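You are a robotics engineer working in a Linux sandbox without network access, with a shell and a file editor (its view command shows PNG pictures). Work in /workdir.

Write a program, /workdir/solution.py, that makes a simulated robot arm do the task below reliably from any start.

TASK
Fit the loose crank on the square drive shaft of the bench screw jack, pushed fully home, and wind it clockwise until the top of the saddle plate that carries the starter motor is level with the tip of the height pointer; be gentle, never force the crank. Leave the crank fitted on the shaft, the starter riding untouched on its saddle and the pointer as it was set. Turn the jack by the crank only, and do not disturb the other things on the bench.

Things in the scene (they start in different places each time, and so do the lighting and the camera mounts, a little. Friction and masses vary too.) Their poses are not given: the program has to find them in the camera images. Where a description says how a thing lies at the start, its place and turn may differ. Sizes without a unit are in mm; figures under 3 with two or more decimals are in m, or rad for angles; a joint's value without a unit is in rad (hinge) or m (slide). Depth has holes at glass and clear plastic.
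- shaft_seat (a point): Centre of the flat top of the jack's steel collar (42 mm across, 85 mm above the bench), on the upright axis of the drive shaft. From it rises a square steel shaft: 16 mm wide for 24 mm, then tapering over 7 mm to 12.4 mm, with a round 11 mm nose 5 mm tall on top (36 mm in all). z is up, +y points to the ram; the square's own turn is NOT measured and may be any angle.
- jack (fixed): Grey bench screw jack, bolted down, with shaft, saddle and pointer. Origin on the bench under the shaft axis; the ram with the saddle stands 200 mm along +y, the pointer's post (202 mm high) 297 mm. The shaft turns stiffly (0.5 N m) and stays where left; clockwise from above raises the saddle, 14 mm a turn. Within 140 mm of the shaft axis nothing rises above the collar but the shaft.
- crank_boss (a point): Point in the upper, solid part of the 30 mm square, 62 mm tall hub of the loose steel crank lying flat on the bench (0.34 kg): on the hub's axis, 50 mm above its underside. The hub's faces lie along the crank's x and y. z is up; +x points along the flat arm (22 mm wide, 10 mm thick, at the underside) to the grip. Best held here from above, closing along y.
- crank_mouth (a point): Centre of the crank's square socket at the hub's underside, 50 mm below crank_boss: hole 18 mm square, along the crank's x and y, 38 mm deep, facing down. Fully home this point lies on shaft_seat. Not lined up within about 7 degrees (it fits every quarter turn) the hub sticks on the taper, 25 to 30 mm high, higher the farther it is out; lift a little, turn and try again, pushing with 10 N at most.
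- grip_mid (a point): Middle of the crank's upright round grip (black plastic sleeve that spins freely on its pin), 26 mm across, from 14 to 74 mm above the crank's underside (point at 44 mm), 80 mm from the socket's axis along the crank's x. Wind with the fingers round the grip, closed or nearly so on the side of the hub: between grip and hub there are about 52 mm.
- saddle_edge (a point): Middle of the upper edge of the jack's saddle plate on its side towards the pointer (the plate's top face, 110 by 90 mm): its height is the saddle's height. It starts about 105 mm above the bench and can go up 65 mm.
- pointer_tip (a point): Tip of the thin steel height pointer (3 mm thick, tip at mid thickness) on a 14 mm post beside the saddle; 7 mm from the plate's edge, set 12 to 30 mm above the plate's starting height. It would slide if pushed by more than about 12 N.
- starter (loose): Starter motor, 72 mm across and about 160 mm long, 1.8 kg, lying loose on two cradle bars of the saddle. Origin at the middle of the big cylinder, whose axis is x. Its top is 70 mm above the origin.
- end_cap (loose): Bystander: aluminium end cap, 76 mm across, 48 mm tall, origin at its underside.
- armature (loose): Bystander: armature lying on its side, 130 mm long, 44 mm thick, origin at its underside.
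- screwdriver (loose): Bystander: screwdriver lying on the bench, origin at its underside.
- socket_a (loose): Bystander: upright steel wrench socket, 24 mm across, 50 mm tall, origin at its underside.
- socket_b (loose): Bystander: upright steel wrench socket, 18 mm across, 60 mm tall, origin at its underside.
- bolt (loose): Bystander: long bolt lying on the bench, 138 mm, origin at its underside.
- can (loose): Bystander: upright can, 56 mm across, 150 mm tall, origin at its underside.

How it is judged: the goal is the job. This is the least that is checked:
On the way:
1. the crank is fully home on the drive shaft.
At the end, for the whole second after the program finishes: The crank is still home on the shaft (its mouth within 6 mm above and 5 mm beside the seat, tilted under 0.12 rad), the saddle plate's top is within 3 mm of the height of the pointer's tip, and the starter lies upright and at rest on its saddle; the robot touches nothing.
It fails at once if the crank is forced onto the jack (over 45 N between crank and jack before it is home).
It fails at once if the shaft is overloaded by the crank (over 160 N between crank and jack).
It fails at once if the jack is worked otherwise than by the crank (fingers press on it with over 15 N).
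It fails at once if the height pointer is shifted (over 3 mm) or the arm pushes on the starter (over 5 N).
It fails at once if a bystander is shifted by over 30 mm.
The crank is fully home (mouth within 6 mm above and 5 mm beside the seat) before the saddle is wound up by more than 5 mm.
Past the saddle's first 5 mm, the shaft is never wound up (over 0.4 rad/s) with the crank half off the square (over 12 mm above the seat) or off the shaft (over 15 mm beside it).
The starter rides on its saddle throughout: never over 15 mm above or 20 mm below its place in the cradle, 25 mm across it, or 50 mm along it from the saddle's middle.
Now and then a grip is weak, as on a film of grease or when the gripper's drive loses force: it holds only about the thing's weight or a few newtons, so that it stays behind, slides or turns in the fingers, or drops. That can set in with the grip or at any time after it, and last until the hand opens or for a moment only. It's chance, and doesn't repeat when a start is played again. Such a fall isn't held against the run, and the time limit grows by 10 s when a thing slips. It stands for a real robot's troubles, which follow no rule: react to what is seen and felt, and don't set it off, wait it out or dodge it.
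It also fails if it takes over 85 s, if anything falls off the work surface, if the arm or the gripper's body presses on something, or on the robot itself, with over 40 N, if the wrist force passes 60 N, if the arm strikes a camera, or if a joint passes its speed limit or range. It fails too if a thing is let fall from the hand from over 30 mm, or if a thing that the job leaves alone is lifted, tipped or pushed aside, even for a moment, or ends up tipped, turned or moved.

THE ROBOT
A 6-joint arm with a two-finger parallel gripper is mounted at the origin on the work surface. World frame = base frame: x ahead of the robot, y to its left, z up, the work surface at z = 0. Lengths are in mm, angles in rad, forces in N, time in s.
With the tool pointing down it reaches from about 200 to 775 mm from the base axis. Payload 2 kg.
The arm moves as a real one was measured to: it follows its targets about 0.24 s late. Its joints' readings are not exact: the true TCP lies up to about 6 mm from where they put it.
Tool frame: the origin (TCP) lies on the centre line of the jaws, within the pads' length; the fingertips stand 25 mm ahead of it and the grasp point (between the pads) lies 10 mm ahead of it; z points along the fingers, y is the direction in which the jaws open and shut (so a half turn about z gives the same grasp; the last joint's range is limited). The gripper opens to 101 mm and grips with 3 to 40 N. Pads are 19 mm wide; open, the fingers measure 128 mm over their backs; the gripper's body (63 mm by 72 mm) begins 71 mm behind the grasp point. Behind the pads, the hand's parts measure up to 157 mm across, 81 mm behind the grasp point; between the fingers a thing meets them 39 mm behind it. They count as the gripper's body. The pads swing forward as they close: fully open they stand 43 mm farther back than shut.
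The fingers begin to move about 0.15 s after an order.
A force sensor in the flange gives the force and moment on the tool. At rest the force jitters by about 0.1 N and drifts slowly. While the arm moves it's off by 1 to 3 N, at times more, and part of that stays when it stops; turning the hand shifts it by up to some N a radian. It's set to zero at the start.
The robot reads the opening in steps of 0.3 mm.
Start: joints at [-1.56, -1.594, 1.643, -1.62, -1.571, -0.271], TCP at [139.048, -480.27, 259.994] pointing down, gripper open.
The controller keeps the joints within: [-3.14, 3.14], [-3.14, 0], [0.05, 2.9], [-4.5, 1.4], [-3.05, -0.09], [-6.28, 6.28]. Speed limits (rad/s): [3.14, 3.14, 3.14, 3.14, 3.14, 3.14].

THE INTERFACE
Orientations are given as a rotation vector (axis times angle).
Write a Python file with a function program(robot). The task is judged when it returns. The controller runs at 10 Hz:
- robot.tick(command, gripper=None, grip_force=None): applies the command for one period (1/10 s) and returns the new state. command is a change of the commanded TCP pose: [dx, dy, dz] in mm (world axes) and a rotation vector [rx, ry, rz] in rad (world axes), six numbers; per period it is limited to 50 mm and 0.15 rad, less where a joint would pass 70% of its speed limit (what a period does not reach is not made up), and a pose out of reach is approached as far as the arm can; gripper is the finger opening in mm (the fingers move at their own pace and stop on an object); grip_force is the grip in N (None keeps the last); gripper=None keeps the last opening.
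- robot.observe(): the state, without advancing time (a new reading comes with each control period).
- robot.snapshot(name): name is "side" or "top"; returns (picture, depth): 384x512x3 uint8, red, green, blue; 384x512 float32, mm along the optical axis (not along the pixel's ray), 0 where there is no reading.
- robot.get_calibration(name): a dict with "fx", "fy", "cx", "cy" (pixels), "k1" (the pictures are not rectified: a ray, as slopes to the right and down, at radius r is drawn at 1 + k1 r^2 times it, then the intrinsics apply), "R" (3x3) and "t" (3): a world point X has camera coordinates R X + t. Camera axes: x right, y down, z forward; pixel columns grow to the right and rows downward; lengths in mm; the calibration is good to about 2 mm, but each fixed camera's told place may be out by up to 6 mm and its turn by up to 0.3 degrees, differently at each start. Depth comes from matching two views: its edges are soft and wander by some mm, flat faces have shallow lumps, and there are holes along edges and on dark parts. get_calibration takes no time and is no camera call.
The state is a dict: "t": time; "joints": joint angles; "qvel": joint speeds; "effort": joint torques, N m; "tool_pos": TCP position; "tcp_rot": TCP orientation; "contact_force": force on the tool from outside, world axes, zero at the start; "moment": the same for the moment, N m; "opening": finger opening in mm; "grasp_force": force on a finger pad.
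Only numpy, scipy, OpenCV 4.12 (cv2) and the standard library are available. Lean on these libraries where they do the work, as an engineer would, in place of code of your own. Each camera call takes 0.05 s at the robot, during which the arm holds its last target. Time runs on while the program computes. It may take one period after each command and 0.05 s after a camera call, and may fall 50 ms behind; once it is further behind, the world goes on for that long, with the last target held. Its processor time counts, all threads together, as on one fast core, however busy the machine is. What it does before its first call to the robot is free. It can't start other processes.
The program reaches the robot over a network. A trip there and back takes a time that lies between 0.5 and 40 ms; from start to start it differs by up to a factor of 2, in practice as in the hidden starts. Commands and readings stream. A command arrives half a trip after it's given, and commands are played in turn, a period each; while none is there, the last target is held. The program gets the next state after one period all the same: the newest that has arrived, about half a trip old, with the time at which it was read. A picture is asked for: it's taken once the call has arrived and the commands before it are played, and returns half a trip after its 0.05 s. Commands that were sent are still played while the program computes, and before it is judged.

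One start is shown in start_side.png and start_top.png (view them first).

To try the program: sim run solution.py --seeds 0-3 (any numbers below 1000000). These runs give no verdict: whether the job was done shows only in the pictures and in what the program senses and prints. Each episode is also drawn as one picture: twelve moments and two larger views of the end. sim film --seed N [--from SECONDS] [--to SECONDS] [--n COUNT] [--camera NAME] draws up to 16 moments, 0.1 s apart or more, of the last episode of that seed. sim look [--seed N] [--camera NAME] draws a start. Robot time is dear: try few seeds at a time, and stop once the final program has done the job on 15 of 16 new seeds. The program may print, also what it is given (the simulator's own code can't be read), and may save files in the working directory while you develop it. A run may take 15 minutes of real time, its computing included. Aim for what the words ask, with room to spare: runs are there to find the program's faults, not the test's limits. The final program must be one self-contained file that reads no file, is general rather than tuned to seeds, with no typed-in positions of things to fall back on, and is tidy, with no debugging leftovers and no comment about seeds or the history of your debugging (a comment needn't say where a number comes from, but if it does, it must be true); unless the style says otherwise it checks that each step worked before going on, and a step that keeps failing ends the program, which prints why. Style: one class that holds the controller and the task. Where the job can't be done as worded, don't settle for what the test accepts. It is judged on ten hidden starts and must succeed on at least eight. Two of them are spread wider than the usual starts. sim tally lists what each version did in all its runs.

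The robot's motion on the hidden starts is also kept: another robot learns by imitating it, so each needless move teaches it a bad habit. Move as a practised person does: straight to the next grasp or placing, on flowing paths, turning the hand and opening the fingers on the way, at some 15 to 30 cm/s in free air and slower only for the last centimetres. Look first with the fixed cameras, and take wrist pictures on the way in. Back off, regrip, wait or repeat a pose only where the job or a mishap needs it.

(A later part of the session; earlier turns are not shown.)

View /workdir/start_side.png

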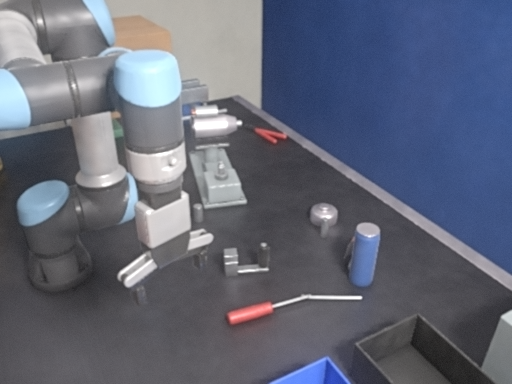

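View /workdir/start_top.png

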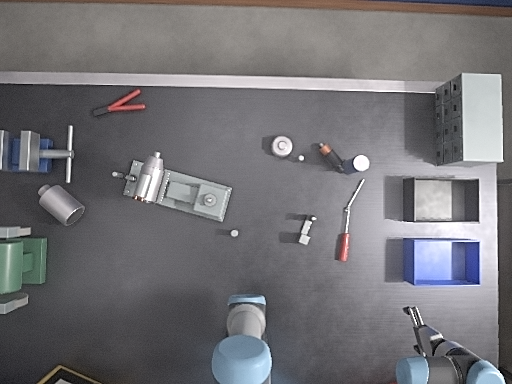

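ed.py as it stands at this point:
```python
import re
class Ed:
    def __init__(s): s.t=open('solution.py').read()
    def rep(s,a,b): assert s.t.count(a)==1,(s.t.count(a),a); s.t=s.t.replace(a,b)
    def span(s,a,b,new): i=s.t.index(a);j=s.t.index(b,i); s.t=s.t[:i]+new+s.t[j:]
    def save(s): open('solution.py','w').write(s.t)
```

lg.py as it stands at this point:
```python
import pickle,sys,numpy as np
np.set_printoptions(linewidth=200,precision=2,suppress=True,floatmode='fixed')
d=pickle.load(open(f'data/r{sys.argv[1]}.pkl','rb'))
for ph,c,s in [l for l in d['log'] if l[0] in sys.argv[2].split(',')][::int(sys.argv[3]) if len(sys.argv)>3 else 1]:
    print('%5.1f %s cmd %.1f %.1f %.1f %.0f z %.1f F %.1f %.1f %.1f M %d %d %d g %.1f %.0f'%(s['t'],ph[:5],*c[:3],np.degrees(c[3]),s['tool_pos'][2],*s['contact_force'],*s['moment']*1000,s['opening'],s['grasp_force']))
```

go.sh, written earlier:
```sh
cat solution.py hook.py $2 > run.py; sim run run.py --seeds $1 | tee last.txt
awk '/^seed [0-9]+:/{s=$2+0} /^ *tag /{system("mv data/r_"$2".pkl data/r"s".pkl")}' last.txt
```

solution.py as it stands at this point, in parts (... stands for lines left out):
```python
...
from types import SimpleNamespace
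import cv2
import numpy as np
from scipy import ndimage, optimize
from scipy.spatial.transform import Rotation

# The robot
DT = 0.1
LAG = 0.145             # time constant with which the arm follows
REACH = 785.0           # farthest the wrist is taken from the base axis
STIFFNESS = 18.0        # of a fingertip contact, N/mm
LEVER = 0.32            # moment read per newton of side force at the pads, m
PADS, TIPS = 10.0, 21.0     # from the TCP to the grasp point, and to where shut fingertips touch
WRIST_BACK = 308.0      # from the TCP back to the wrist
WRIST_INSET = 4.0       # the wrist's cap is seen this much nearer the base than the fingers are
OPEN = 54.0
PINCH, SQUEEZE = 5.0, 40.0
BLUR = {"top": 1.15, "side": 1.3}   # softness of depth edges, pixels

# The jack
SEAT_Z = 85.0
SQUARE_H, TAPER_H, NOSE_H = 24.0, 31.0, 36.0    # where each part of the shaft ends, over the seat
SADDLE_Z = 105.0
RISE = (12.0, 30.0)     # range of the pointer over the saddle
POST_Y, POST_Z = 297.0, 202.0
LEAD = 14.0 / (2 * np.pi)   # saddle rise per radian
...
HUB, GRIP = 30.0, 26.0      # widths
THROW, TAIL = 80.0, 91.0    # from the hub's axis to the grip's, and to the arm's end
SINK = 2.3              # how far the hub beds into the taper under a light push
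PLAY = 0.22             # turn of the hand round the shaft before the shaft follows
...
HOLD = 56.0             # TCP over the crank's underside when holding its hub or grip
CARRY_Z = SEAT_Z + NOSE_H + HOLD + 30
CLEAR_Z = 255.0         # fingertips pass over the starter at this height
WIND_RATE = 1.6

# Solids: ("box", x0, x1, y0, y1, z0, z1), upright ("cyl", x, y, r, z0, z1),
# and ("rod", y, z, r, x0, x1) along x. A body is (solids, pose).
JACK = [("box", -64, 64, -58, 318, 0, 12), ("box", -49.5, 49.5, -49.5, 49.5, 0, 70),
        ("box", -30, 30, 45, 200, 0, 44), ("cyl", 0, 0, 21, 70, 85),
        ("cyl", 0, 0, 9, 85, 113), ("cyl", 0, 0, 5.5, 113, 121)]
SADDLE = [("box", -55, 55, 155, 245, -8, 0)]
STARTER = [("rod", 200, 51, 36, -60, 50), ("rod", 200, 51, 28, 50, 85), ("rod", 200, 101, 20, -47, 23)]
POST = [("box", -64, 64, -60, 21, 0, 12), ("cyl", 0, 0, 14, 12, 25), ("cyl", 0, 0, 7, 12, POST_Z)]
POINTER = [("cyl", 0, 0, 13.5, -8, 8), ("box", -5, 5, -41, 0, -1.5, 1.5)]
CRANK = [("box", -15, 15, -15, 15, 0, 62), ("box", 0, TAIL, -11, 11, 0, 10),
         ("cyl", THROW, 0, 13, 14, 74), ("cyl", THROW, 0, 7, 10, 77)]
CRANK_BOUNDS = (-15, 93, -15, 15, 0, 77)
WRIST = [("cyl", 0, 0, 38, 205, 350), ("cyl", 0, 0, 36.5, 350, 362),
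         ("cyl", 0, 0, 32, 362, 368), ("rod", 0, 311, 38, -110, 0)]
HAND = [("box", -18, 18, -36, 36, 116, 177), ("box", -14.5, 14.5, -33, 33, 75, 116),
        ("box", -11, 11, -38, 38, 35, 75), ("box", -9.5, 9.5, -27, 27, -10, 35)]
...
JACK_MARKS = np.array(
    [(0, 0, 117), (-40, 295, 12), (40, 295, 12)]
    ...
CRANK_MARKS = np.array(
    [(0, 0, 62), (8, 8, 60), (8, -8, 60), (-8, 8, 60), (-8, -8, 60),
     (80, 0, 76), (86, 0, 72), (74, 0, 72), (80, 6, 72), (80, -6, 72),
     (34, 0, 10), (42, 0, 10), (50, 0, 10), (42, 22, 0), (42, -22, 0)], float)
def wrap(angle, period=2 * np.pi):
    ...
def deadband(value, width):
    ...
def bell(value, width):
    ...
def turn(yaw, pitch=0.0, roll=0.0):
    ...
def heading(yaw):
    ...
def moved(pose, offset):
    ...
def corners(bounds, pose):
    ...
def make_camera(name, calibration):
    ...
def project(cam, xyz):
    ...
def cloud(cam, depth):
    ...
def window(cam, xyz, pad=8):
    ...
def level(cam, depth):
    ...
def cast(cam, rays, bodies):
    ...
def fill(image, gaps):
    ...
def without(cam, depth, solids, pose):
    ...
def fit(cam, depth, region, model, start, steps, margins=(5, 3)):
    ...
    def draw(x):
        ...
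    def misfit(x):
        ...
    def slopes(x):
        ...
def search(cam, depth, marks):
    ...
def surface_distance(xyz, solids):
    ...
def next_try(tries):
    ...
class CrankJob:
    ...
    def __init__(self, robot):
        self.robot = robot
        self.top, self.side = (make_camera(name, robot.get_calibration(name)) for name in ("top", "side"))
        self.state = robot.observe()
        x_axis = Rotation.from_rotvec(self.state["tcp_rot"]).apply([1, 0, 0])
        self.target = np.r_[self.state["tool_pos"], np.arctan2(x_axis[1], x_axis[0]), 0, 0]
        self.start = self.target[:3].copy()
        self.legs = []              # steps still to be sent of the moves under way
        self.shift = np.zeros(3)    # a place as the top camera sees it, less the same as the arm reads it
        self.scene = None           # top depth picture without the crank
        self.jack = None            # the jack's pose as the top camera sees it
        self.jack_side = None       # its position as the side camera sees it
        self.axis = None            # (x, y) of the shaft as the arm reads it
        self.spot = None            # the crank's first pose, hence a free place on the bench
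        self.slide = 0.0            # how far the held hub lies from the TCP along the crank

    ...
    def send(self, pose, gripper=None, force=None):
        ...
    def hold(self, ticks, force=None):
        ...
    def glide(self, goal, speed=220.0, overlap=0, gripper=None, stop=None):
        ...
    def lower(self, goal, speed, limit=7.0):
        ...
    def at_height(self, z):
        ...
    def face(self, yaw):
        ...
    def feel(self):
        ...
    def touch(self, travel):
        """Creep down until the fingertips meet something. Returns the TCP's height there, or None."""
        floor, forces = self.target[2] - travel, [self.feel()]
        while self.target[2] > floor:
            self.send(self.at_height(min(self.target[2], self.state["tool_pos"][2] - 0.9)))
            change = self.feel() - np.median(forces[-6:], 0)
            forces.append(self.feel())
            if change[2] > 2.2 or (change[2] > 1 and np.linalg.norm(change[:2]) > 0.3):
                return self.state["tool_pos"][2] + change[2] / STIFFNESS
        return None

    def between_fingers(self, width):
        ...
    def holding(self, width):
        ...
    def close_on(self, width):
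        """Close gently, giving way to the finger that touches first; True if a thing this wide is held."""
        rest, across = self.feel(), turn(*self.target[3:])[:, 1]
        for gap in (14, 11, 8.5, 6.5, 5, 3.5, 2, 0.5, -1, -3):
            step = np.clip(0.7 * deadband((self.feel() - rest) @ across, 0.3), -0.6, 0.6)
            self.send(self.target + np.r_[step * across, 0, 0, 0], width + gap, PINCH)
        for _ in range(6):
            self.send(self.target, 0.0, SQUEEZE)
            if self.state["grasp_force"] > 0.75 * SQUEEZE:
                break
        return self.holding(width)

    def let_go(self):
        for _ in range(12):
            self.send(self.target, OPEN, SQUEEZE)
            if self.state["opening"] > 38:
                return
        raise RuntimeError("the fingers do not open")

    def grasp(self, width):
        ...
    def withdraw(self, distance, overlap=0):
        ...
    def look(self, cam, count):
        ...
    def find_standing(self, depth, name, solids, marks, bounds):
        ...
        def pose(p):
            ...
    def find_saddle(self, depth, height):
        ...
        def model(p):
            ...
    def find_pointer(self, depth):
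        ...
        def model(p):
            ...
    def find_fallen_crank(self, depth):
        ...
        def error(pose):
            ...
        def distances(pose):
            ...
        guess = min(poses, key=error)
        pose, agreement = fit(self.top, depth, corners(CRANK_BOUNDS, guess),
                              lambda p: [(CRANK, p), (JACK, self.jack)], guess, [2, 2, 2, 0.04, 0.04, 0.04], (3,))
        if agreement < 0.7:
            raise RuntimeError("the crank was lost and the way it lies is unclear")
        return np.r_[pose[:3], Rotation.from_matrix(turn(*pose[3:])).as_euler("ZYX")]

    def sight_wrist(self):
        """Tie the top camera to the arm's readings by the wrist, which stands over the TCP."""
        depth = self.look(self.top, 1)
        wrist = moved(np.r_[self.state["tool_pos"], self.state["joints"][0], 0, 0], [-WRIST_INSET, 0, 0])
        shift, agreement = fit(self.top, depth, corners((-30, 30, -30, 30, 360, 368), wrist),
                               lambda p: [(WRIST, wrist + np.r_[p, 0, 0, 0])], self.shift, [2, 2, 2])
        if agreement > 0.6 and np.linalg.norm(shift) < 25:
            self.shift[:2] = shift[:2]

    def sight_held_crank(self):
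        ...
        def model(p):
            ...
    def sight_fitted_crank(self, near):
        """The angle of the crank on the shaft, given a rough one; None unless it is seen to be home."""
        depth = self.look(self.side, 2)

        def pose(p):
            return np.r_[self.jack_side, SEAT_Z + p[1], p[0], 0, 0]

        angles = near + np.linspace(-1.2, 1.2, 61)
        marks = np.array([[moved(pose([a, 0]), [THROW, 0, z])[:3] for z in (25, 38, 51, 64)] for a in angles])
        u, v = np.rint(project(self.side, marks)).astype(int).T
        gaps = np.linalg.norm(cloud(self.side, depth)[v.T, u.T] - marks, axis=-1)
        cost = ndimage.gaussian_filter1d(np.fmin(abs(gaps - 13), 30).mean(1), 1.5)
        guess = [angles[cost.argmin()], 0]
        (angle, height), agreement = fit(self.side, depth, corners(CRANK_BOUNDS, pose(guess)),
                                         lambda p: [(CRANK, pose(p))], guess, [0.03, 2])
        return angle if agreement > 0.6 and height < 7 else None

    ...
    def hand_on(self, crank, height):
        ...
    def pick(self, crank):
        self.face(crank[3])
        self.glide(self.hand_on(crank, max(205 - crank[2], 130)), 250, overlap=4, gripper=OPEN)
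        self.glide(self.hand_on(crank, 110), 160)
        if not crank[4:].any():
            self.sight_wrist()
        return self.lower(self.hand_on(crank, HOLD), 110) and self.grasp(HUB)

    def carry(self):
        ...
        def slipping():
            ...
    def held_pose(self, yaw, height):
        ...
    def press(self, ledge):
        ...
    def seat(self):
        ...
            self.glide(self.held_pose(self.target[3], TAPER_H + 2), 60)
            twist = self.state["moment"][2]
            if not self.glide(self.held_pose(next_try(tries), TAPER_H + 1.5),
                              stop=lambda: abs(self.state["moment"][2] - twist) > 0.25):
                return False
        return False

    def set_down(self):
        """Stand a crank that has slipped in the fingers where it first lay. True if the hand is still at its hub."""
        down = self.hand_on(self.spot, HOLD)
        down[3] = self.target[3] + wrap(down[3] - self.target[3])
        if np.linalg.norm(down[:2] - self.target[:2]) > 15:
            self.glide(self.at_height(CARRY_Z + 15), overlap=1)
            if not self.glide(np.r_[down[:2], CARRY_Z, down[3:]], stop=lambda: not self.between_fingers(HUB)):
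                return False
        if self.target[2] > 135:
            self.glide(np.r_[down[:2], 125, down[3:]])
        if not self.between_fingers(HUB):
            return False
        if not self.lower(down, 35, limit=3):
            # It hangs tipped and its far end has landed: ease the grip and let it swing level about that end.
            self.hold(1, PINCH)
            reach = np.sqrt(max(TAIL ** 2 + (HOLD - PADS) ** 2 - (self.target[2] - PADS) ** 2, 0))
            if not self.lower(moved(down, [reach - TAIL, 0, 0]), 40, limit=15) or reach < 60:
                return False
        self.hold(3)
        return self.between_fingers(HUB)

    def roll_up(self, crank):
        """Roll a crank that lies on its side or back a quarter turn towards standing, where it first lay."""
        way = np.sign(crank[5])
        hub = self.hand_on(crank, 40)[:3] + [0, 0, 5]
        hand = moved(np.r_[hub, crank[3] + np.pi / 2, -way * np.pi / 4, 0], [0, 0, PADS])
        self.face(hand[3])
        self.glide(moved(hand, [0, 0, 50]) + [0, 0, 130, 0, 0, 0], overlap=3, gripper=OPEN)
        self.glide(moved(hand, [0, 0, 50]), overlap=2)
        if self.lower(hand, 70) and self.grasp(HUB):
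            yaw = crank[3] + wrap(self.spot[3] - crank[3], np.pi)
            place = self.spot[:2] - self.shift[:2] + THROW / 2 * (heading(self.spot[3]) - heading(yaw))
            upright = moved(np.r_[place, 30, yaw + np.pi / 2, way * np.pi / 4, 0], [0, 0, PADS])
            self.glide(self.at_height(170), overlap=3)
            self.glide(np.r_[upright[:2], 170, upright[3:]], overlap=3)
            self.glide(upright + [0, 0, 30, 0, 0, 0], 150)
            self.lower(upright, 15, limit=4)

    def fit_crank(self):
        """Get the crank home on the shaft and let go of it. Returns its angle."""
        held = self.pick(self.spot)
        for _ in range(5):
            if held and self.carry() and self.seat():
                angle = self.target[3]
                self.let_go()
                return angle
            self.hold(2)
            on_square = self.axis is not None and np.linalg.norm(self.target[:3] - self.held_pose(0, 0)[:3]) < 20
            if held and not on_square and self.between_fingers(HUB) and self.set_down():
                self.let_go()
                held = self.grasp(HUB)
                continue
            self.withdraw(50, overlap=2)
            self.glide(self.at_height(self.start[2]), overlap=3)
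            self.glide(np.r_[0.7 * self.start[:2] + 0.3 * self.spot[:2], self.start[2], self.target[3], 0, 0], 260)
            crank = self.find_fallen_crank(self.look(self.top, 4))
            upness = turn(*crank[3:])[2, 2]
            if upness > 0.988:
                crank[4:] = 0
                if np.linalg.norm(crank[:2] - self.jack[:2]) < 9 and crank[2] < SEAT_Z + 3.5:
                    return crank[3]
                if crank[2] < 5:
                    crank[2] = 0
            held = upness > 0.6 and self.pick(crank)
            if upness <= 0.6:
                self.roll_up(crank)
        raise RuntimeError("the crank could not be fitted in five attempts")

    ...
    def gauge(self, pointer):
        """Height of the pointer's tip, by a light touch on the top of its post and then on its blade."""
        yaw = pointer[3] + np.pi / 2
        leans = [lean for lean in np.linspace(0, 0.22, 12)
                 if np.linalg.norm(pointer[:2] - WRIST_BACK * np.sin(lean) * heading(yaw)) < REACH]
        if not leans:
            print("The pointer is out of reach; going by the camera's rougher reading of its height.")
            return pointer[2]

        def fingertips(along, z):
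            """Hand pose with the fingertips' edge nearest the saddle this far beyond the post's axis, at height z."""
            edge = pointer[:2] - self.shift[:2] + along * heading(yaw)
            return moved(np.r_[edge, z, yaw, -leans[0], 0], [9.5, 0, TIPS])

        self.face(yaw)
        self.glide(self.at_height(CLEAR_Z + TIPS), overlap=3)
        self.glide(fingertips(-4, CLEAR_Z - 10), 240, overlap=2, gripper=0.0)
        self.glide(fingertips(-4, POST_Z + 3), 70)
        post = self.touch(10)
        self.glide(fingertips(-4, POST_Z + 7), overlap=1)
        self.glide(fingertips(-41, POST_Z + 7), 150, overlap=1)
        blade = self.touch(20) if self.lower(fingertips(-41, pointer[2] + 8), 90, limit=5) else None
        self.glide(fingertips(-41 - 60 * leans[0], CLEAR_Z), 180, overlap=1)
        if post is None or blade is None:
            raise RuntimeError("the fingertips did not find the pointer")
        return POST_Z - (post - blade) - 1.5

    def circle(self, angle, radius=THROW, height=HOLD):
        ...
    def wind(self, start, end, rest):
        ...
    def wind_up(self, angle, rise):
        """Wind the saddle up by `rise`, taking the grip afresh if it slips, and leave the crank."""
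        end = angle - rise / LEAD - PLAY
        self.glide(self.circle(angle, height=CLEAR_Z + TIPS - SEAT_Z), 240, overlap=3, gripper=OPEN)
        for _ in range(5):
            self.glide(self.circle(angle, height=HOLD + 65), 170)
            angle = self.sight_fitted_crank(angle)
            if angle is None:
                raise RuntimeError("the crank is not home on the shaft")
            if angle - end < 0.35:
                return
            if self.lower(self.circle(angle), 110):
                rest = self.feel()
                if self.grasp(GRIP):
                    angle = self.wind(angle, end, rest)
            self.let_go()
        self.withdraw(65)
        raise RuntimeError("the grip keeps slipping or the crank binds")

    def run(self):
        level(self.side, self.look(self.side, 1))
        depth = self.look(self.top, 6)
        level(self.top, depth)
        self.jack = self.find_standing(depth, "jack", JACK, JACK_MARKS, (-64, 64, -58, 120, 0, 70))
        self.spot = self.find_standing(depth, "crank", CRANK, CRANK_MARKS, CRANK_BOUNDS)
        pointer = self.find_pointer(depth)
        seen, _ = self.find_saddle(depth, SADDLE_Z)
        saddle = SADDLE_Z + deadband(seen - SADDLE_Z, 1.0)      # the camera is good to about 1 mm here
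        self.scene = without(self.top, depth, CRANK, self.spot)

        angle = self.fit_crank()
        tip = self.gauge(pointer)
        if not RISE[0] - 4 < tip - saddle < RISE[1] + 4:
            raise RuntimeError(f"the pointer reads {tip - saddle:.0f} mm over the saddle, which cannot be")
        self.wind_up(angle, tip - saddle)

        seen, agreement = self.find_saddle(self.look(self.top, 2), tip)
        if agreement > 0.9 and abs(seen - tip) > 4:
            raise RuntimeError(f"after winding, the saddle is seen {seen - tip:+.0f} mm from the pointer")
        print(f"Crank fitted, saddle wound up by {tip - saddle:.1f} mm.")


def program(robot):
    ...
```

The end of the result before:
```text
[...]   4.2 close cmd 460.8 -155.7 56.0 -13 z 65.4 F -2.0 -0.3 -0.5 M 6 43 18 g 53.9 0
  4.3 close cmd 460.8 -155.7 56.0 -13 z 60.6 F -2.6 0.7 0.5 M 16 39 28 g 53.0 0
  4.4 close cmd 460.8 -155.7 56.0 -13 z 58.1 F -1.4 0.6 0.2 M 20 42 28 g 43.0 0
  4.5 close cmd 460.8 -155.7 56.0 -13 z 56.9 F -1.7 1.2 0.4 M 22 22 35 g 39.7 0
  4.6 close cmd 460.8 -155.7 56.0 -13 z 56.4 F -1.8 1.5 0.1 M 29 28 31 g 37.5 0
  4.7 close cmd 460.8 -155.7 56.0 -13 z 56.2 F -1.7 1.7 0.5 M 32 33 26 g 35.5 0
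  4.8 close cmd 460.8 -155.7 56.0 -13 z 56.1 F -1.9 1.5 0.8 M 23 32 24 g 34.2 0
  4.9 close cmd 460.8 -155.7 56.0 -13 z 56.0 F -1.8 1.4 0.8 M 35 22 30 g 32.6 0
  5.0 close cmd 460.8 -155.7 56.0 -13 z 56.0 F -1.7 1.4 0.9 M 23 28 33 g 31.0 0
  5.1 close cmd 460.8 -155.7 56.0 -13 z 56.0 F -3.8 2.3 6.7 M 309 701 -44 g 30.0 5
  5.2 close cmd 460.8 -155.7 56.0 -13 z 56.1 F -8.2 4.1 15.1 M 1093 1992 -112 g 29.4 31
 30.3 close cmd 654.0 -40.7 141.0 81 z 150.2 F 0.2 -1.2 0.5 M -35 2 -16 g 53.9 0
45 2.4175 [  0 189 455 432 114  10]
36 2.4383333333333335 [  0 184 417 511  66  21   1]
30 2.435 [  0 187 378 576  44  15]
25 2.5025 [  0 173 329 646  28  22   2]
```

```bash
cd /workdir; cat > edit4.py <<'E'
from ed import *
e=Ed()
e.rep('("rod", 200, 51, 36, -60, 50), ("rod", 200, 51, 28, 50, 85), ("rod", 200, 101,','("rod", 200, 52, 36, -60, 50), ("rod", 200, 52, 28, 50, 85), ("rod", 200, 102,')
e.span("        seen, _ = self.find_saddle(depth, SADDLE_Z)","        self.scene = without",'''        saddle, agreement = self.find_saddle(depth, SADDLE_Z)
        if agreement < 0.7:
            raise RuntimeError("the starter is not to be seen on its saddle")
''')
e.rep("self.look(self.top, 6)","self.look(self.top, 8)")
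e.rep("LEVER = 0.32 ","LEVER = 0.34 ")
e.rep('[2] - 0.9)))','[2] - 1.1)))')
e.rep("pointer[2] + 8)","pointer[2] + 7)")
e.rep('''            self.send(self.target + np.r_[step * across, 0, 0, 0], width + gap, PINCH)''','''            self.send(moved(self.target, [0, step, SWING / 2 * (gap < 0)]), width + gap, PINCH)''')
e.rep("OPEN = 54.0\n","SWING = 0.7             # the pads swing forward this far as they tighten\nOPEN = 54.0\n")
e.rep("self.lower(self.hand_on(crank, HOLD), 110)","self.lower(self.hand_on(crank, HOLD - SWING), 110)")
e.rep("down = self.hand_on(self.spot, HOLD)","down = self.hand_on(self.spot, HOLD - SWING)")
e.rep("self.lower(self.circle(angle), 110)","self.lower(self.circle(angle, height=HOLD - SWING), 110)")
e.rep("agreement > 0.6 and height < 7","agreement > 0.6 and height < 6")
e.save()
E
python3 edit4.py
cat > xf.py <<'E'
def tweak(job,rec):
    real=rec.r;F=dict(n=0,on=0,i=0,t=0)
    class R:
        def __getattr__(s,n): return getattr(real,n)
        def tick(s,c,g,f):
            if F['i']<len(FAULTS):
                ph,n,kind=FAULTS[F['i']]
                if rec.phase==ph: F['n']+=1
                if F['n']>=n and not F['on']: F['on']=1;F['t']=0;print('FAULT',kind,real.observe()['t'])
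                if F['on']:
                    F['t']+=1
                    if g is not None and g>45: F.update(on=0,n=0,i=F['i']+1)
                    elif kind=='weak': f=3.
                    else: g=36. if F['t']<kind else 0.
            return real.tick(c,g,f)
    rec.r=R()
    if SHORT:
        def stop(*a): raise RuntimeError('test over')
        setattr(job,SHORT,stop)
E
f(){ (cat xf.py; echo "FAULTS=$2;SHORT='$3'") > xx.py; bash go.sh $1 xx.py | grep -vE "find_st|find_po|find_sad|tag"; }; declare -f f > fn.sh
f 10 "[('carry',1,'weak'),('carry',9,'weak')]" gauge; f 11 "[('carry',8,4)]" seat; f 12 "[('carry',17,4)]" seat
```

```text
seed 10: ran (32.12 s, 0.74 s of it while the program computed)
  peaks (forces smoothed over 0.04 s; joint_speed as a share of its limit): {'wrist_N': 25.17, 'joint_speed': 0.33}
  printed:
    3.3-3.4 sight_wrist None [ 2.54 -0.75  0.  ]
    3.4-4.1 lower True 
    4.1-5.2 close_on True [ 420.39 -301.77]
    1.1-5.2 pick True 
    FAULT weak 5.1917
    5.2-5.3 carry False 
    5.5-5.9 lower True 
    5.5-6.2 set_down True 
    6.5-7.6 close_on True [ 420.05 -300.01]
    FAULT weak 8.3917
    7.6-8.5 carry False 
    9.9-10.8 lower False 
    10.9-13.8 lower True 
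    8.7-13.8 set_down False 
    13.8-14.3 withdraw None 
    16.0-16.4 find_fallen_crank [ 332.2  -317.29    0.74    0.2     0.04   -0.  ] ((array([ 332.2 , -317.29,    0.74,    0.2 ,    0.04,   -0.  ]), 1.0), None)
    17.6-17.6 sight_wrist None [ 1.57 -1.81  0.  ]
    17.6-18.3 lower True 
    18.3-19.4 close_on True [ 330.99 -317.24]
    16.4-19.4 pick True 
    22.3-22.4 sight_wrist None [ 3.4  -2.91  0.  ]
    22.4-22.7 sight_held_crank True ((array([-3.54, -0.01]), 0.93), array([555.95,  44.17]))
    19.4-22.7 carry True 
    22.7-23.4 lower True 
    23.4-30.5 press -0.8877514155348933 (array([557.27,  44.59]), -13)
    22.7-30.5 seat True 
    1.1-30.8 fit_crank -0.21901631900758536 
    STOPPED test over
    peak {'pick': 3, 'lower': 7, 'close_on': 6, 'carry': 7, 'fit_crank': 11, 'set_down': 6, 'withdraw': 22, 'press': 4}
seed 10 drawn, picture: /workdir/pics/film_27_10.png
1 run
seed 11: ran (30.85 s, 1.16 s of it while the program computed)
  peaks (forces smoothed over 0.04 s; joint_speed as a share of its limit): {'wrist_N': 29.7, 'joint_speed': 0.56}
  printed:
    3.7-3.8 sight_wrist None [-0.35  0.58  0.  ]
    3.8-4.5 lower True 
    4.5-5.7 close_on True [ 581.61 -237.69]
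    1.1-5.7 pick True 
    FAULT 4 6.4
    5.7-6.6 carry False 
    6.8-7.4 withdraw None 
    9.4-9.8 find_fallen_crank [ 547.31 -229.61   15.38    0.03    0.03    1.63] ((array([ 547.31, -229.61,   15.38,    0.03,    0.03,    1.63]), 0.99), None)
    12.0-12.9 lower True 
    12.9-14.1 close_on True [ 549.24 -277.67]
    17.3-19.0 lower False 
    9.8-19.0 roll_up None 
    19.2-19.7 withdraw None 
    22.3-22.6 find_fallen_crank [ 578.21 -247.31   -0.54   -0.21    0.02   -0.05] ((array([ 578.21, -247.31,   -0.54,   -0.21,    0.02,   -0.05]), 1.0), None)
    24.9-25.0 sight_wrist None [-1.34  1.95  0.  ]
    25.0-25.7 lower True 
    25.7-26.9 close_on True [ 580.05 -246.88]
    22.6-26.9 pick True 
    29.1-29.2 sight_wrist None [-1.8  -0.79  0.  ]
    29.2-29.5 sight_held_crank True ((array([-2.35, -0.01]), 0.9), array([532.97,  23.64]))
    26.9-29.5 carry True 
    STOPPED test over
    peak {'pick': 6, 'lower': 28, 'close_on': 7, 'carry': 6, 'fit_crank': 27, 'withdraw': 5, 'roll_up': 8}
seed 11 drawn, picture: /workdir/pics/film_28_11.png
1 run
seed 12: ran (32.37 s, 1.27 s of it while the program computed)
  peaks (forces smoothed over 0.04 s; joint_speed as a share of its limit): {'wrist_N': 28.91, 'joint_speed': 0.39}
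  printed:
    3.4-3.4 sight_wrist None [-2.75  3.22  0.  ]
    3.4-4.1 lower True 
    4.1-5.2 close_on True [ 530.76 -261.25]
    1.0-5.2 pick True 
    FAULT 4 6.8333
    5.2-7.0 carry False 
    7.2-7.7 withdraw None 
    10.0-10.5 find_fallen_crank [459.41 -30.72  13.91  -0.66   0.03   1.54] ((array([459.41, -30.72,  13.91,  -0.66,   0.03,   1.54]), 1.0), None)
    12.9-13.8 lower True 
    13.8-14.9 close_on True [431.68 -70.47]
    17.9-19.7 lower False 
    10.5-19.7 roll_up None 
    19.9-20.4 withdraw None 
    22.9-23.3 find_fallen_crank [ 520.97 -261.74   -0.79   -0.77    0.04   -0.  ] ((array([ 520.97, -261.74,   -0.79,   -0.77,    0.04,   -0.  ]), 1.0), None)
    25.6-25.7 sight_wrist None [-2.6   3.18  0.  ]
    25.7-26.4 lower True 
    26.4-27.5 close_on True [ 523.57 -264.92]
    23.3-27.5 pick True 
    30.7-30.8 sight_wrist None [-2.05  1.53  0.  ]
    30.8-31.0 sight_held_crank True ((array([ 3.01, -0.03]), 0.91), array([425.17, 209.73]))
    27.5-31.0 carry True 
    STOPPED test over
    peak {'pick': 4, 'lower': 25, 'close_on': 4, 'carry': 6, 'fit_crank': 22, 'withdraw': 5, 'roll_up': 6}
seed 12 drawn, picture: /workdir/pics/film_29_12.png
1 run
```

```bash
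cd /workdir; sim film --seed 10 --from 9.5 --to 14.6 --n 16 --camera side; python3 lg.py 10 lower,set_down,withdraw,fit_crank | awk '$1>9.9 && $1<15' ; ls -t pics | head -2
```

View /workdir/pics/film_28_11.png

```text
picture: /workdir/pics/part_1_10.png
 10.0 lower cmd 420.0 -300.0 124.6 11 z 142.6 F -0.2 -2.0 -5.0 M 36 -12 52 g 29.7 3
 10.1 lower cmd 420.0 -300.0 123.6 11 z 133.3 F -0.2 -2.8 -4.1 M 47 -6 68 g 29.7 3
 10.2 lower cmd 420.0 -300.0 121.9 11 z 128.2 F 0.9 -2.2 -3.3 M 38 -1 74 g 29.7 3
 10.3 lower cmd 420.0 -300.0 119.5 11 z 125.3 F 0.8 -1.8 -2.8 M 21 13 69 g 29.7 4
 10.4 lower cmd 420.0 -300.0 116.5 11 z 122.9 F 1.5 -1.7 -2.9 M 21 -1 52 g 29.7 4
 10.5 lower cmd 420.0 -300.0 113.0 11 z 120.5 F 1.5 -2.3 -3.4 M 33 0 63 g 29.7 4
 10.6 lower cmd 420.0 -300.0 109.0 11 z 117.7 F 0.7 -1.6 -2.0 M 85 95 61 g 29.7 4
 10.7 lower cmd 420.0 -300.0 104.6 11 z 115.0 F -1.2 -2.0 5.3 M 216 532 71 g 30.0 4
 10.8 lower cmd 420.0 -300.0 115.0 11 z 111.5 F -0.7 -1.9 6.8 M 195 580 92 g 30.0 4
 10.9 set_d cmd 420.0 -300.0 115.0 11 z 110.1 F -0.1 -2.5 -0.9 M -14 190 63 g 30.0 3
 11.0 lower cmd 419.8 -300.1 114.9 11 z 111.8 F 1.1 -1.9 -3.1 M 31 -7 65 g 30.0 3
 11.1 lower cmd 419.0 -300.2 114.3 11 z 113.2 F 0.5 -1.8 -3.1 M 45 -25 57 g 30.0 3
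 11.2 lower cmd 417.7 -300.5 113.5 11 z 113.9 F 1.2 -2.0 -3.6 M 45 -23 65 g 30.0 3
 11.3 lower cmd 415.9 -300.8 112.3 11 z 113.9 F 0.9 -2.3 -3.5 M 51 -23 61 g 30.0 3
 11.4 lower cmd 413.7 -301.3 110.8 11 z 113.3 F 1.0 -1.8 -3.6 M 56 -28 66 g 30.0 3
 11.5 lower cmd 410.9 -301.8 109.0 11 z 112.4 F 1.6 -2.3 -3.1 M 54 -6 84 g 30.0 3
 11.6 lower cmd 407.8 -302.4 106.9 11 z 111.1 F 1.7 -2.5 -2.9 M 56 -14 80 g 30.0 3
 11.7 lower cmd 404.3 -303.1 104.5 11 z 109.7 F -0.5 -1.7 3.9 M 312 441 90 g 30.0 4
 11.8 lower cmd 400.4 -303.8 101.9 11 z 108.2 F -0.8 -1.0 5.1 M 270 650 82 g 30.0 4
 11.9 lower cmd 396.3 -304.6 99.2 11 z 106.0 F -1.7 -1.4 5.1 M 238 740 80 g 30.0 4
 12.0 lower cmd 391.9 -305.5 96.2 11 z 103.6 F -0.7 -2.1 4.9 M 230 846 103 g 30.0 4
 12.1 lower cmd 387.3 -306.4 93.2 11 z 101.0 F -1.6 -1.9 5.3 M 176 937 90 g 30.0 4
 12.2 lower cmd 382.6 -307.3 90.0 11 z 98.1 F -1.5 -2.9 4.9 M 134 994 85 g 30.0 4
 12.3 lower cmd 377.8 -308.2 86.8 11 z 95.1 F -2.3 -3.5 3.5 M 103 1033 86 g 30.0 4
 12.4 lower cmd 373.0 -309.2 83.6 11 z 92.0 F -2.2 -2.0 3.6 M 41 1035 86 g 30.0 4
 12.5 lower cmd 368.2 -310.1 80.3 11 z 88.8 F -1.9 -2.6 1.5 M 54 824 85 g 30.0 3
 12.6 lower cmd 363.4 -311.0 77.2 11 z 85.5 F -0.0 -2.1 -0.9 M 83 399 94 g 30.0 3
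 12.7 lower cmd 358.9 -311.9 74.1 11 z 82.2 F 1.9 -2.2 -3.4 M 113 84 105 g 30.0 3
 12.8 lower cmd 354.5 -312.8 71.2 11 z 79.0 F 2.5 -1.8 -2.7 M 91 -48 88 g 29.7 3
 12.9 lower cmd 350.3 -313.6 68.4 11 z 75.9 F 2.2 -1.8 -2.5 M 47 -64 76 g 29.7 3
 13.0 lower cmd 346.5 -314.3 65.8 11 z 72.9 F 1.9 -2.2 -2.8 M 68 -83 75 g 29.7 3
 13.1 lower cmd 343.0 -315.0 63.5 11 z 70.1 F 1.1 -1.5 -2.6 M 47 -74 61 g 29.7 3
 13.2 lower cmd 339.8 -315.6 61.4 11 z 67.4 F 1.1 -1.8 -2.4 M 57 -74 85 g 29.7 3
 13.3 lower cmd 337.1 -316.2 59.6 11 z 64.9 F 1.4 -2.1 -3.1 M 74 -92 76 g 29.7 3
 13.4 lower cmd 334.9 -316.6 58.1 11 z 62.7 F 1.3 -2.0 -2.4 M 64 -89 82 g 29.7 3
 13.5 lower cmd 333.1 -317.0 56.9 11 z 61.1 F 5.2 0.8 5.2 M 928 -1041 72 g 30.0 4
 13.6 lower cmd 331.8 -317.2 56.0 11 z 59.5 F 4.7 -0.2 4.6 M 950 -1068 64 g 30.0 4
 13.7 lower cmd 331.0 -317.4 55.5 11 z 58.2 F 4.4 0.7 4.7 M 908 -1076 64 g 30.0 4
 13.8 lower cmd 330.7 -317.4 55.3 11 z 57.1 F 4.6 0.1 4.6 M 920 -1049 75 g 30.0 4
 13.9 withd cmd 330.7 -317.4 55.3 11 z 56.8 F 7.2 6.2 19.5 M 2919 -1648 1 g 29.1 38
 14.0 withd cmd 330.7 -317.4 55.3 11 z 56.7 F 1.6 -1.1 1.1 M 257 -134 89 g 30.4 0
 14.1 withd cmd 330.7 -317.4 55.3 11 z 55.6 F 1.1 -1.9 0.2 M 43 39 67 g 42.6 0
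 14.2 withd cmd 330.7 -317.4 62.6 11 z 55.4 F 1.1 -2.0 -0.1 M 37 32 76 g 53.6 0
 14.3 withd cmd 330.7 -317.4 80.3 11 z 56.8 F 0.2 -1.4 -0.5 M 39 16 38 g 53.9 0
 14.4 fit_c cmd 330.7 -317.4 102.6 11 z 62.8 F -0.1 -2.1 -1.2 M 63 9 78 g 53.9 0
 14.5 fit_c cmd 330.7 -317.4 123.4 11 z 75.2 F 0.5 -2.5 -1.7 M 61 9 58 g 53.9 0
 14.6 fit_c cmd 330.7 -317.4 144.0 11 z 92.2 F 1.9 -2.5 -1.2 M 74 10 74 g 53.9 0
 14.7 fit_c cmd 330.7 -317.4 169.2 11 z 111.3 F 0.8 -1.2 -1.1 M 26 19 58 g 53.9 0
 14.8 fit_c cmd 330.7 -317.4 196.1 11 z 132.2 F -1.1 -1.4 -3.1 M 49 12 68 g 53.9 0
 14.9 fit_c cmd 330.7 -317.4 221.3 11 z 155.4 F 2.0 -1.7 -1.4 M 53 12 73 g 53.9 0
part_1_10.png
film_29_12.png
```

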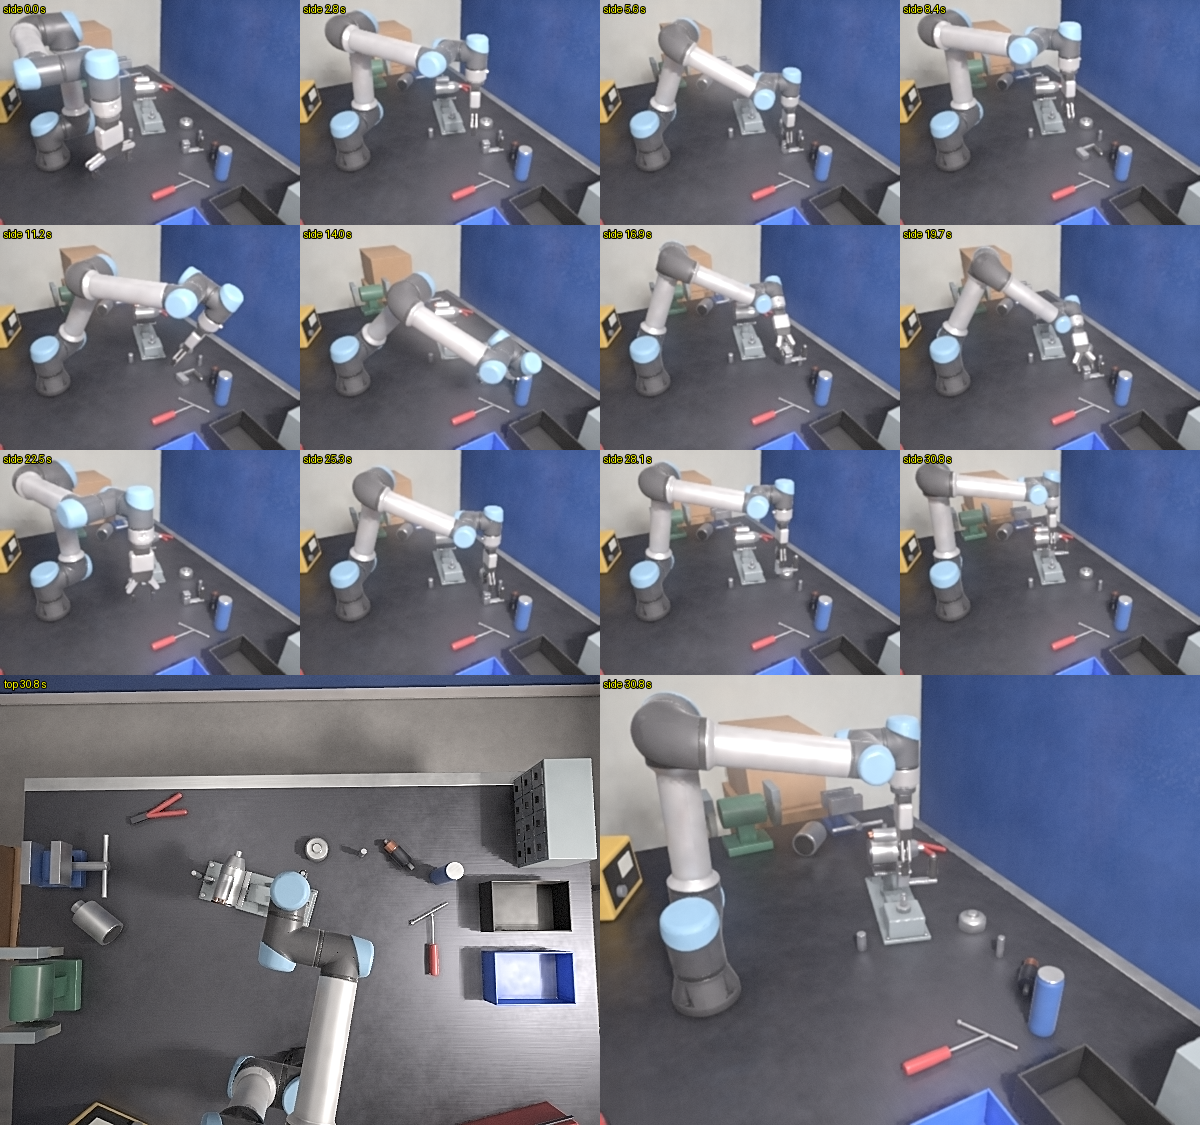

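```bash
cd /workdir; cat > edit5.py <<'E'
from ed import *
e=Ed()
e.rep("self.send(self.target, OPEN, SQUEEZE)","self.send(self.target, OPEN)")
e.rep("    def sight_wrist(self):",'''    def free_place(self):
        """(x, y) of a clear patch of bench, on the way back to where the crank first lay."""
        xyz = cloud(self.top, self.scene)
        room = ndimage.distance_transform_edt(abs(xyz[..., 2]) < 7.5) * self.top.eye[2] / self.top.fx
        xy = xyz[..., :2]
        way = np.linalg.norm(xy - self.target[:2], axis=-1) + 0.7 * np.linalg.norm(xy - self.spot[:2], axis=-1)
        cost = way - 10 * np.minimum(room, 115) + 10 * abs(deadband(np.linalg.norm(xy, axis=-1) - 510, 130))
        return xy.reshape(-1, 2)[cost.argmin()]

    def sight_wrist(self):''')
e.span("    def set_down(self):","    def roll_up",'''    def set_down(self):
        """Stand a crank that has slipped in the fingers on the bench. True if the hand is still at its hub."""
        def lost():
            return not self.between_fingers(HUB)

        if self.target[2] > HOLD + 45:
            place = self.free_place()
            if self.target[2] < CARRY_Z - 10:
                self.glide(self.at_height(CARRY_Z), overlap=1)
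            if not (self.glide(np.r_[place, CARRY_Z + 10, self.target[3], 0, 0], overlap=2, stop=lost)
                    and self.glide(np.r_[place, 125, self.target[3], 0, 0], stop=lost)):
                return False
        down = self.at_height(HOLD - SWING)
        if not self.lower(down, 35, limit=3):
            # It hangs tipped and its far end has landed: ease the grip and let it swing level about that end.
            self.hold(1, PINCH)
            reach = np.sqrt(max(TAIL ** 2 + (HOLD - PADS) ** 2 - (self.target[2] - PADS) ** 2, 20 ** 2))
            if lost() or not self.lower(moved(down, [reach - TAIL, 0, 0]), 45, limit=15):
                return False
        self.hold(2)
        return not lost()

''')
e.span("            yaw = crank[3] + wrap(self.spot[3]","    def fit_crank",'''            place = self.free_place() - THROW / 2 * heading(crank[3])
            upright = moved(np.r_[place, 47, hand[3], -hand[4], 0], [0, 0, PADS])
            self.glide(self.at_height(CARRY_Z), overlap=3)
            self.glide(np.r_[upright[:2], CARRY_Z, upright[3:]], overlap=3)
            self.lower(upright, 110)
            self.touch(22)

''')
e.rep("a quarter turn towards standing, where it first lay.","a quarter turn towards standing, and put it on the bench.")
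e.rep("# the crank's first pose, hence a free place on the bench","# the crank's first pose")
e.save()
E
python3 edit5.py; . fn.sh
f 13 "[('carry',16,'weak'),('press',27,'weak')]" gauge; f 14 "[('press',3,4)]" gauge; f 15 "[('press',45,'weak'),('wind',12,'weak'),('wind',14,5)]" ""
```

```text
seed 13: ran (50.25 s, 0.71 s of it while the program computed)
  peaks (forces smoothed over 0.04 s; joint_speed as a share of its limit): {'wrist_N': 9.87, 'joint_speed': 0.25}
  printed:
    3.9-4.0 sight_wrist None [3.52 1.76 0.  ]
    4.0-4.7 lower True 
    4.7-5.8 close_on True [ 564.24 -103.91]
    1.0-5.8 pick True 
    FAULT weak 7.2917
    5.8-7.4 carry False 
    7.6-7.6 free_place [561.02 -67.92] 
    9.0-9.8 lower False 
    9.9-12.2 lower True 
    7.6-12.4 set_down True 
    12.7-13.8 close_on True [492.44 -49.53]
    15.6-15.7 sight_wrist None [1.64 1.47 0.  ]
    15.7-15.9 sight_held_crank True ((array([-4.97,  0.02]), 0.92), array([531.2 , 112.27]))
    13.8-15.9 carry True 
    15.9-16.6 lower True 
    FAULT weak 19.2083
    16.6-19.3 press 28.224942065635958 (array([531.01, 112.12]), -15)
    15.9-19.3 seat False 
    19.5-19.5 free_place [561.02 -67.92] 
    21.2-22.3 lower False 
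    22.4-24.3 lower True 
    19.5-24.5 set_down True 
    24.8-25.9 close_on True [504.92 -52.77]
    27.7-27.8 sight_wrist None [1.69 1.84 0.  ]
    27.8-28.1 sight_held_crank False ((array([-9.82,  0.01]), 0.92), array([531.02, 112.07]))
    25.9-28.1 carry False 
    28.2-28.2 free_place [561.02 -67.92] 
    29.6-31.9 lower True 
    28.2-32.0 set_down True 
    32.4-33.5 close_on True [561.02 -67.92]
    35.2-35.3 sight_wrist None [1.85 2.02 0.  ]
    35.3-35.6 sight_held_crank False ((array([-11.01,   0.1 ]), 0.92), array([530.49, 111.65]))
    33.5-35.6 carry False 
    35.8-35.8 free_place [561.02 -67.92] 
    37.2-39.4 lower False 
    39.5-39.8 lower True 
    35.8-40.0 set_down True 
    40.3-41.4 close_on True [558.93 -67.35]
    43.2-43.2 sight_wrist None [2.02 1.69 0.  ]
    43.2-43.5 sight_held_crank False ((array([-9.82,  0.03]), 0.93), array([530.94, 112.15]))
    41.4-43.5 carry False 
    43.7-43.7 free_place [561.02 -67.92] 
    45.1-47.3 lower True 
    43.7-47.5 set_down True 
    47.8-48.9 close_on True [561.02 -67.92]
    STOPPED the crank could not be fitted in five attempts
    peak {'pick': 4, 'lower': 8, 'close_on': 4, 'carry': 6, 'fit_crank': 9, 'set_down': 8, 'press': 5}
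seed 13 drawn, picture: /workdir/pics/film_30_13.png
1 run
seed 14: stopped at 19.11 s: the force at the wrist passed 60 N (19.11 s, 0.63 s of it while the program computed)
  peaks (forces smoothed over 0.04 s; joint_speed as a share of its limit): {'wrist_N': 60.46, 'joint_speed': 0.28}
  printed:
    2.8-2.9 sight_wrist None [-0.35  8.09  0.  ]
    2.9-3.6 lower True 
    3.6-4.7 close_on True [ 398.79 -308.61]
    0.9-4.7 pick True 
    8.0-8.1 sight_wrist None [-2.18  6.83  0.  ]
    8.1-8.3 sight_held_crank True ((array([ 0.75, -0.  ]), 0.94), array([652.8, 125.9]))
    4.7-8.3 carry True 
    8.3-9.0 lower True 
    FAULT 4 9.2
    9.0-9.4 press 39.005690307977574 (array([652.8, 125.9]), -24)
    8.3-9.4 seat False 
    9.6-10.1 withdraw None 
    13.3-13.6 find_fallen_crank [788.04 122.06 -36.02  -0.65  -0.32   0.24] ((array([788.04, 122.06, -36.02,  -0.65,  -0.32,   0.24]), 0.74), array([652.8, 125.9]))
    17.3-18.0 lower True 
    peak {'pick': 4, 'lower': 4, 'close_on': 60, 'carry': 6, 'press': 4, 'fit_crank': 3, 'withdraw': 1}
seed 14 drawn, picture: /workdir/pics/film_31_14.png
1 run
seed 15: stopped at 19.88 s: the force at the wrist passed 60 N (19.88 s, 0.66 s of it while the program computed)
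  peaks (forces smoothed over 0.04 s; joint_speed as a share of its limit): {'wrist_N': 64.66, 'joint_speed': 0.54}
  printed:
    3.9-4.0 sight_wrist None [ 5.56 -0.04  0.  ]
    4.0-4.7 lower True 
    4.7-5.8 close_on True [ 594.26 -169.  ]
    1.1-5.8 pick True 
    7.8-7.9 sight_wrist None [ 5.26 -0.82  0.  ]
    7.9-8.2 sight_held_crank True ((array([-1.28, -0.01]), 0.91), array([497.14,  42.97]))
    5.8-8.2 carry True 
    8.2-8.9 lower True 
    FAULT weak 13.2917
    8.9-13.4 press 10.458074895199218 (array([497.01,  42.64]), -15)
    8.2-13.4 seat False 
    13.6-14.1 withdraw None 
    16.7-17.0 find_fallen_crank [459.59  32.25  42.36   0.39  -0.93   2.52] ((array([459.59,  32.25,  42.36,   3.53,  -2.21,  -0.62]), 0.88), array([497.01,  42.64]))
    peak {'pick': 3, 'lower': 5, 'close_on': 7, 'carry': 5, 'press': 5, 'fit_crank': 8, 'withdraw': 4, 'roll_up': 6}
seed 15 drawn, picture: /workdir/pics/film_32_15.png
1 run
```

```bash
cd /workdir; cat > ff.py <<'E'
import pickle,sys,time
from solution import *
np.set_printoptions(linewidth=200,precision=2,suppress=True)
class Fake:
    def __init__(s,d): s.d=d;s.q=[]
    def get_calibration(s,n): return s.d['cal'][n]
    def observe(s): return s.d['pics'][0][4]
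    def snapshot(s,n): p=s.q.pop(0);return p[2],p[3]
rows=[]
for sd in sys.argv[1:]:
    d=pickle.load(open(f'data/r{sd}.pkl','rb'));r=Fake(d);j=CrankJob(r);r.q=d['pics'][1:9];D=j.look(j.top,8);level(j.top,D)
    j.jack=j.find_standing(D,'',JACK,JACK_MARKS,(-64,64,-58,120,0,70));j.spot=j.find_standing(D,'',CRANK,CRANK_MARKS,CRANK_BOUNDS);j.scene=without(j.top,D,CRANK,j.spot)
    r.q=[p for p in d['pics'] if p[0] in('fit_crank','refind')]
    while len(r.q)>=4:
        I=r.q[0][2];D=j.look(j.top,4);t=time.time()
        try: p=j.find_fallen_crank(D)
        except RuntimeError as e: print(e);p=j.jack
        print(sd,p,j.jack[:2],round(time.time()-t,2))
        c=p[:3] if np.linalg.norm(p[:2]-j.jack[:2])>200 else j.jack[:3]+[0,0,100]
        u,v=project(j.top,c).astype(int);w=np.s_[v-50:v+50,u-50:u+50]
        col=lambda x:cv2.applyColorMap(np.clip(np.nan_to_num(x)*1.1,0,255).astype(np.uint8),cv2.COLORMAP_TURBO)
        M=np.minimum(cast(j.top,j.top.rays,[(CRANK,p)]),j.scene)
        rows.append(np.hstack([x[w] for x in (I[...,::-1],col(cloud(j.top,D)[...,2]),col(j.scene-D),col(cloud(j.top,M)[...,2]))]))
cv2.imwrite('pics/a.png',cv2.resize(np.vstack(rows),None,fx=3,fy=3,interpolation=0))
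E
python3 ff.py 14 15
```

View /workdir/pics/a.png

```text
Traceback (most recent call last):
  File "/workdir/ff.py", line 11, in <module>
    d=pickle.load(open(f'data/r{sd}.pkl','rb'));r=Fake(d);j=CrankJob(r);r.q=d['pics'][1:9];D=j.look(j.top,8);level(j.top,D)
                  ~~~~^^^^^^^^^^^^^^^^^^^^^^^^
FileNotFoundError: [Errno 2] No such file or directory: 'data/r14.pkl'
```

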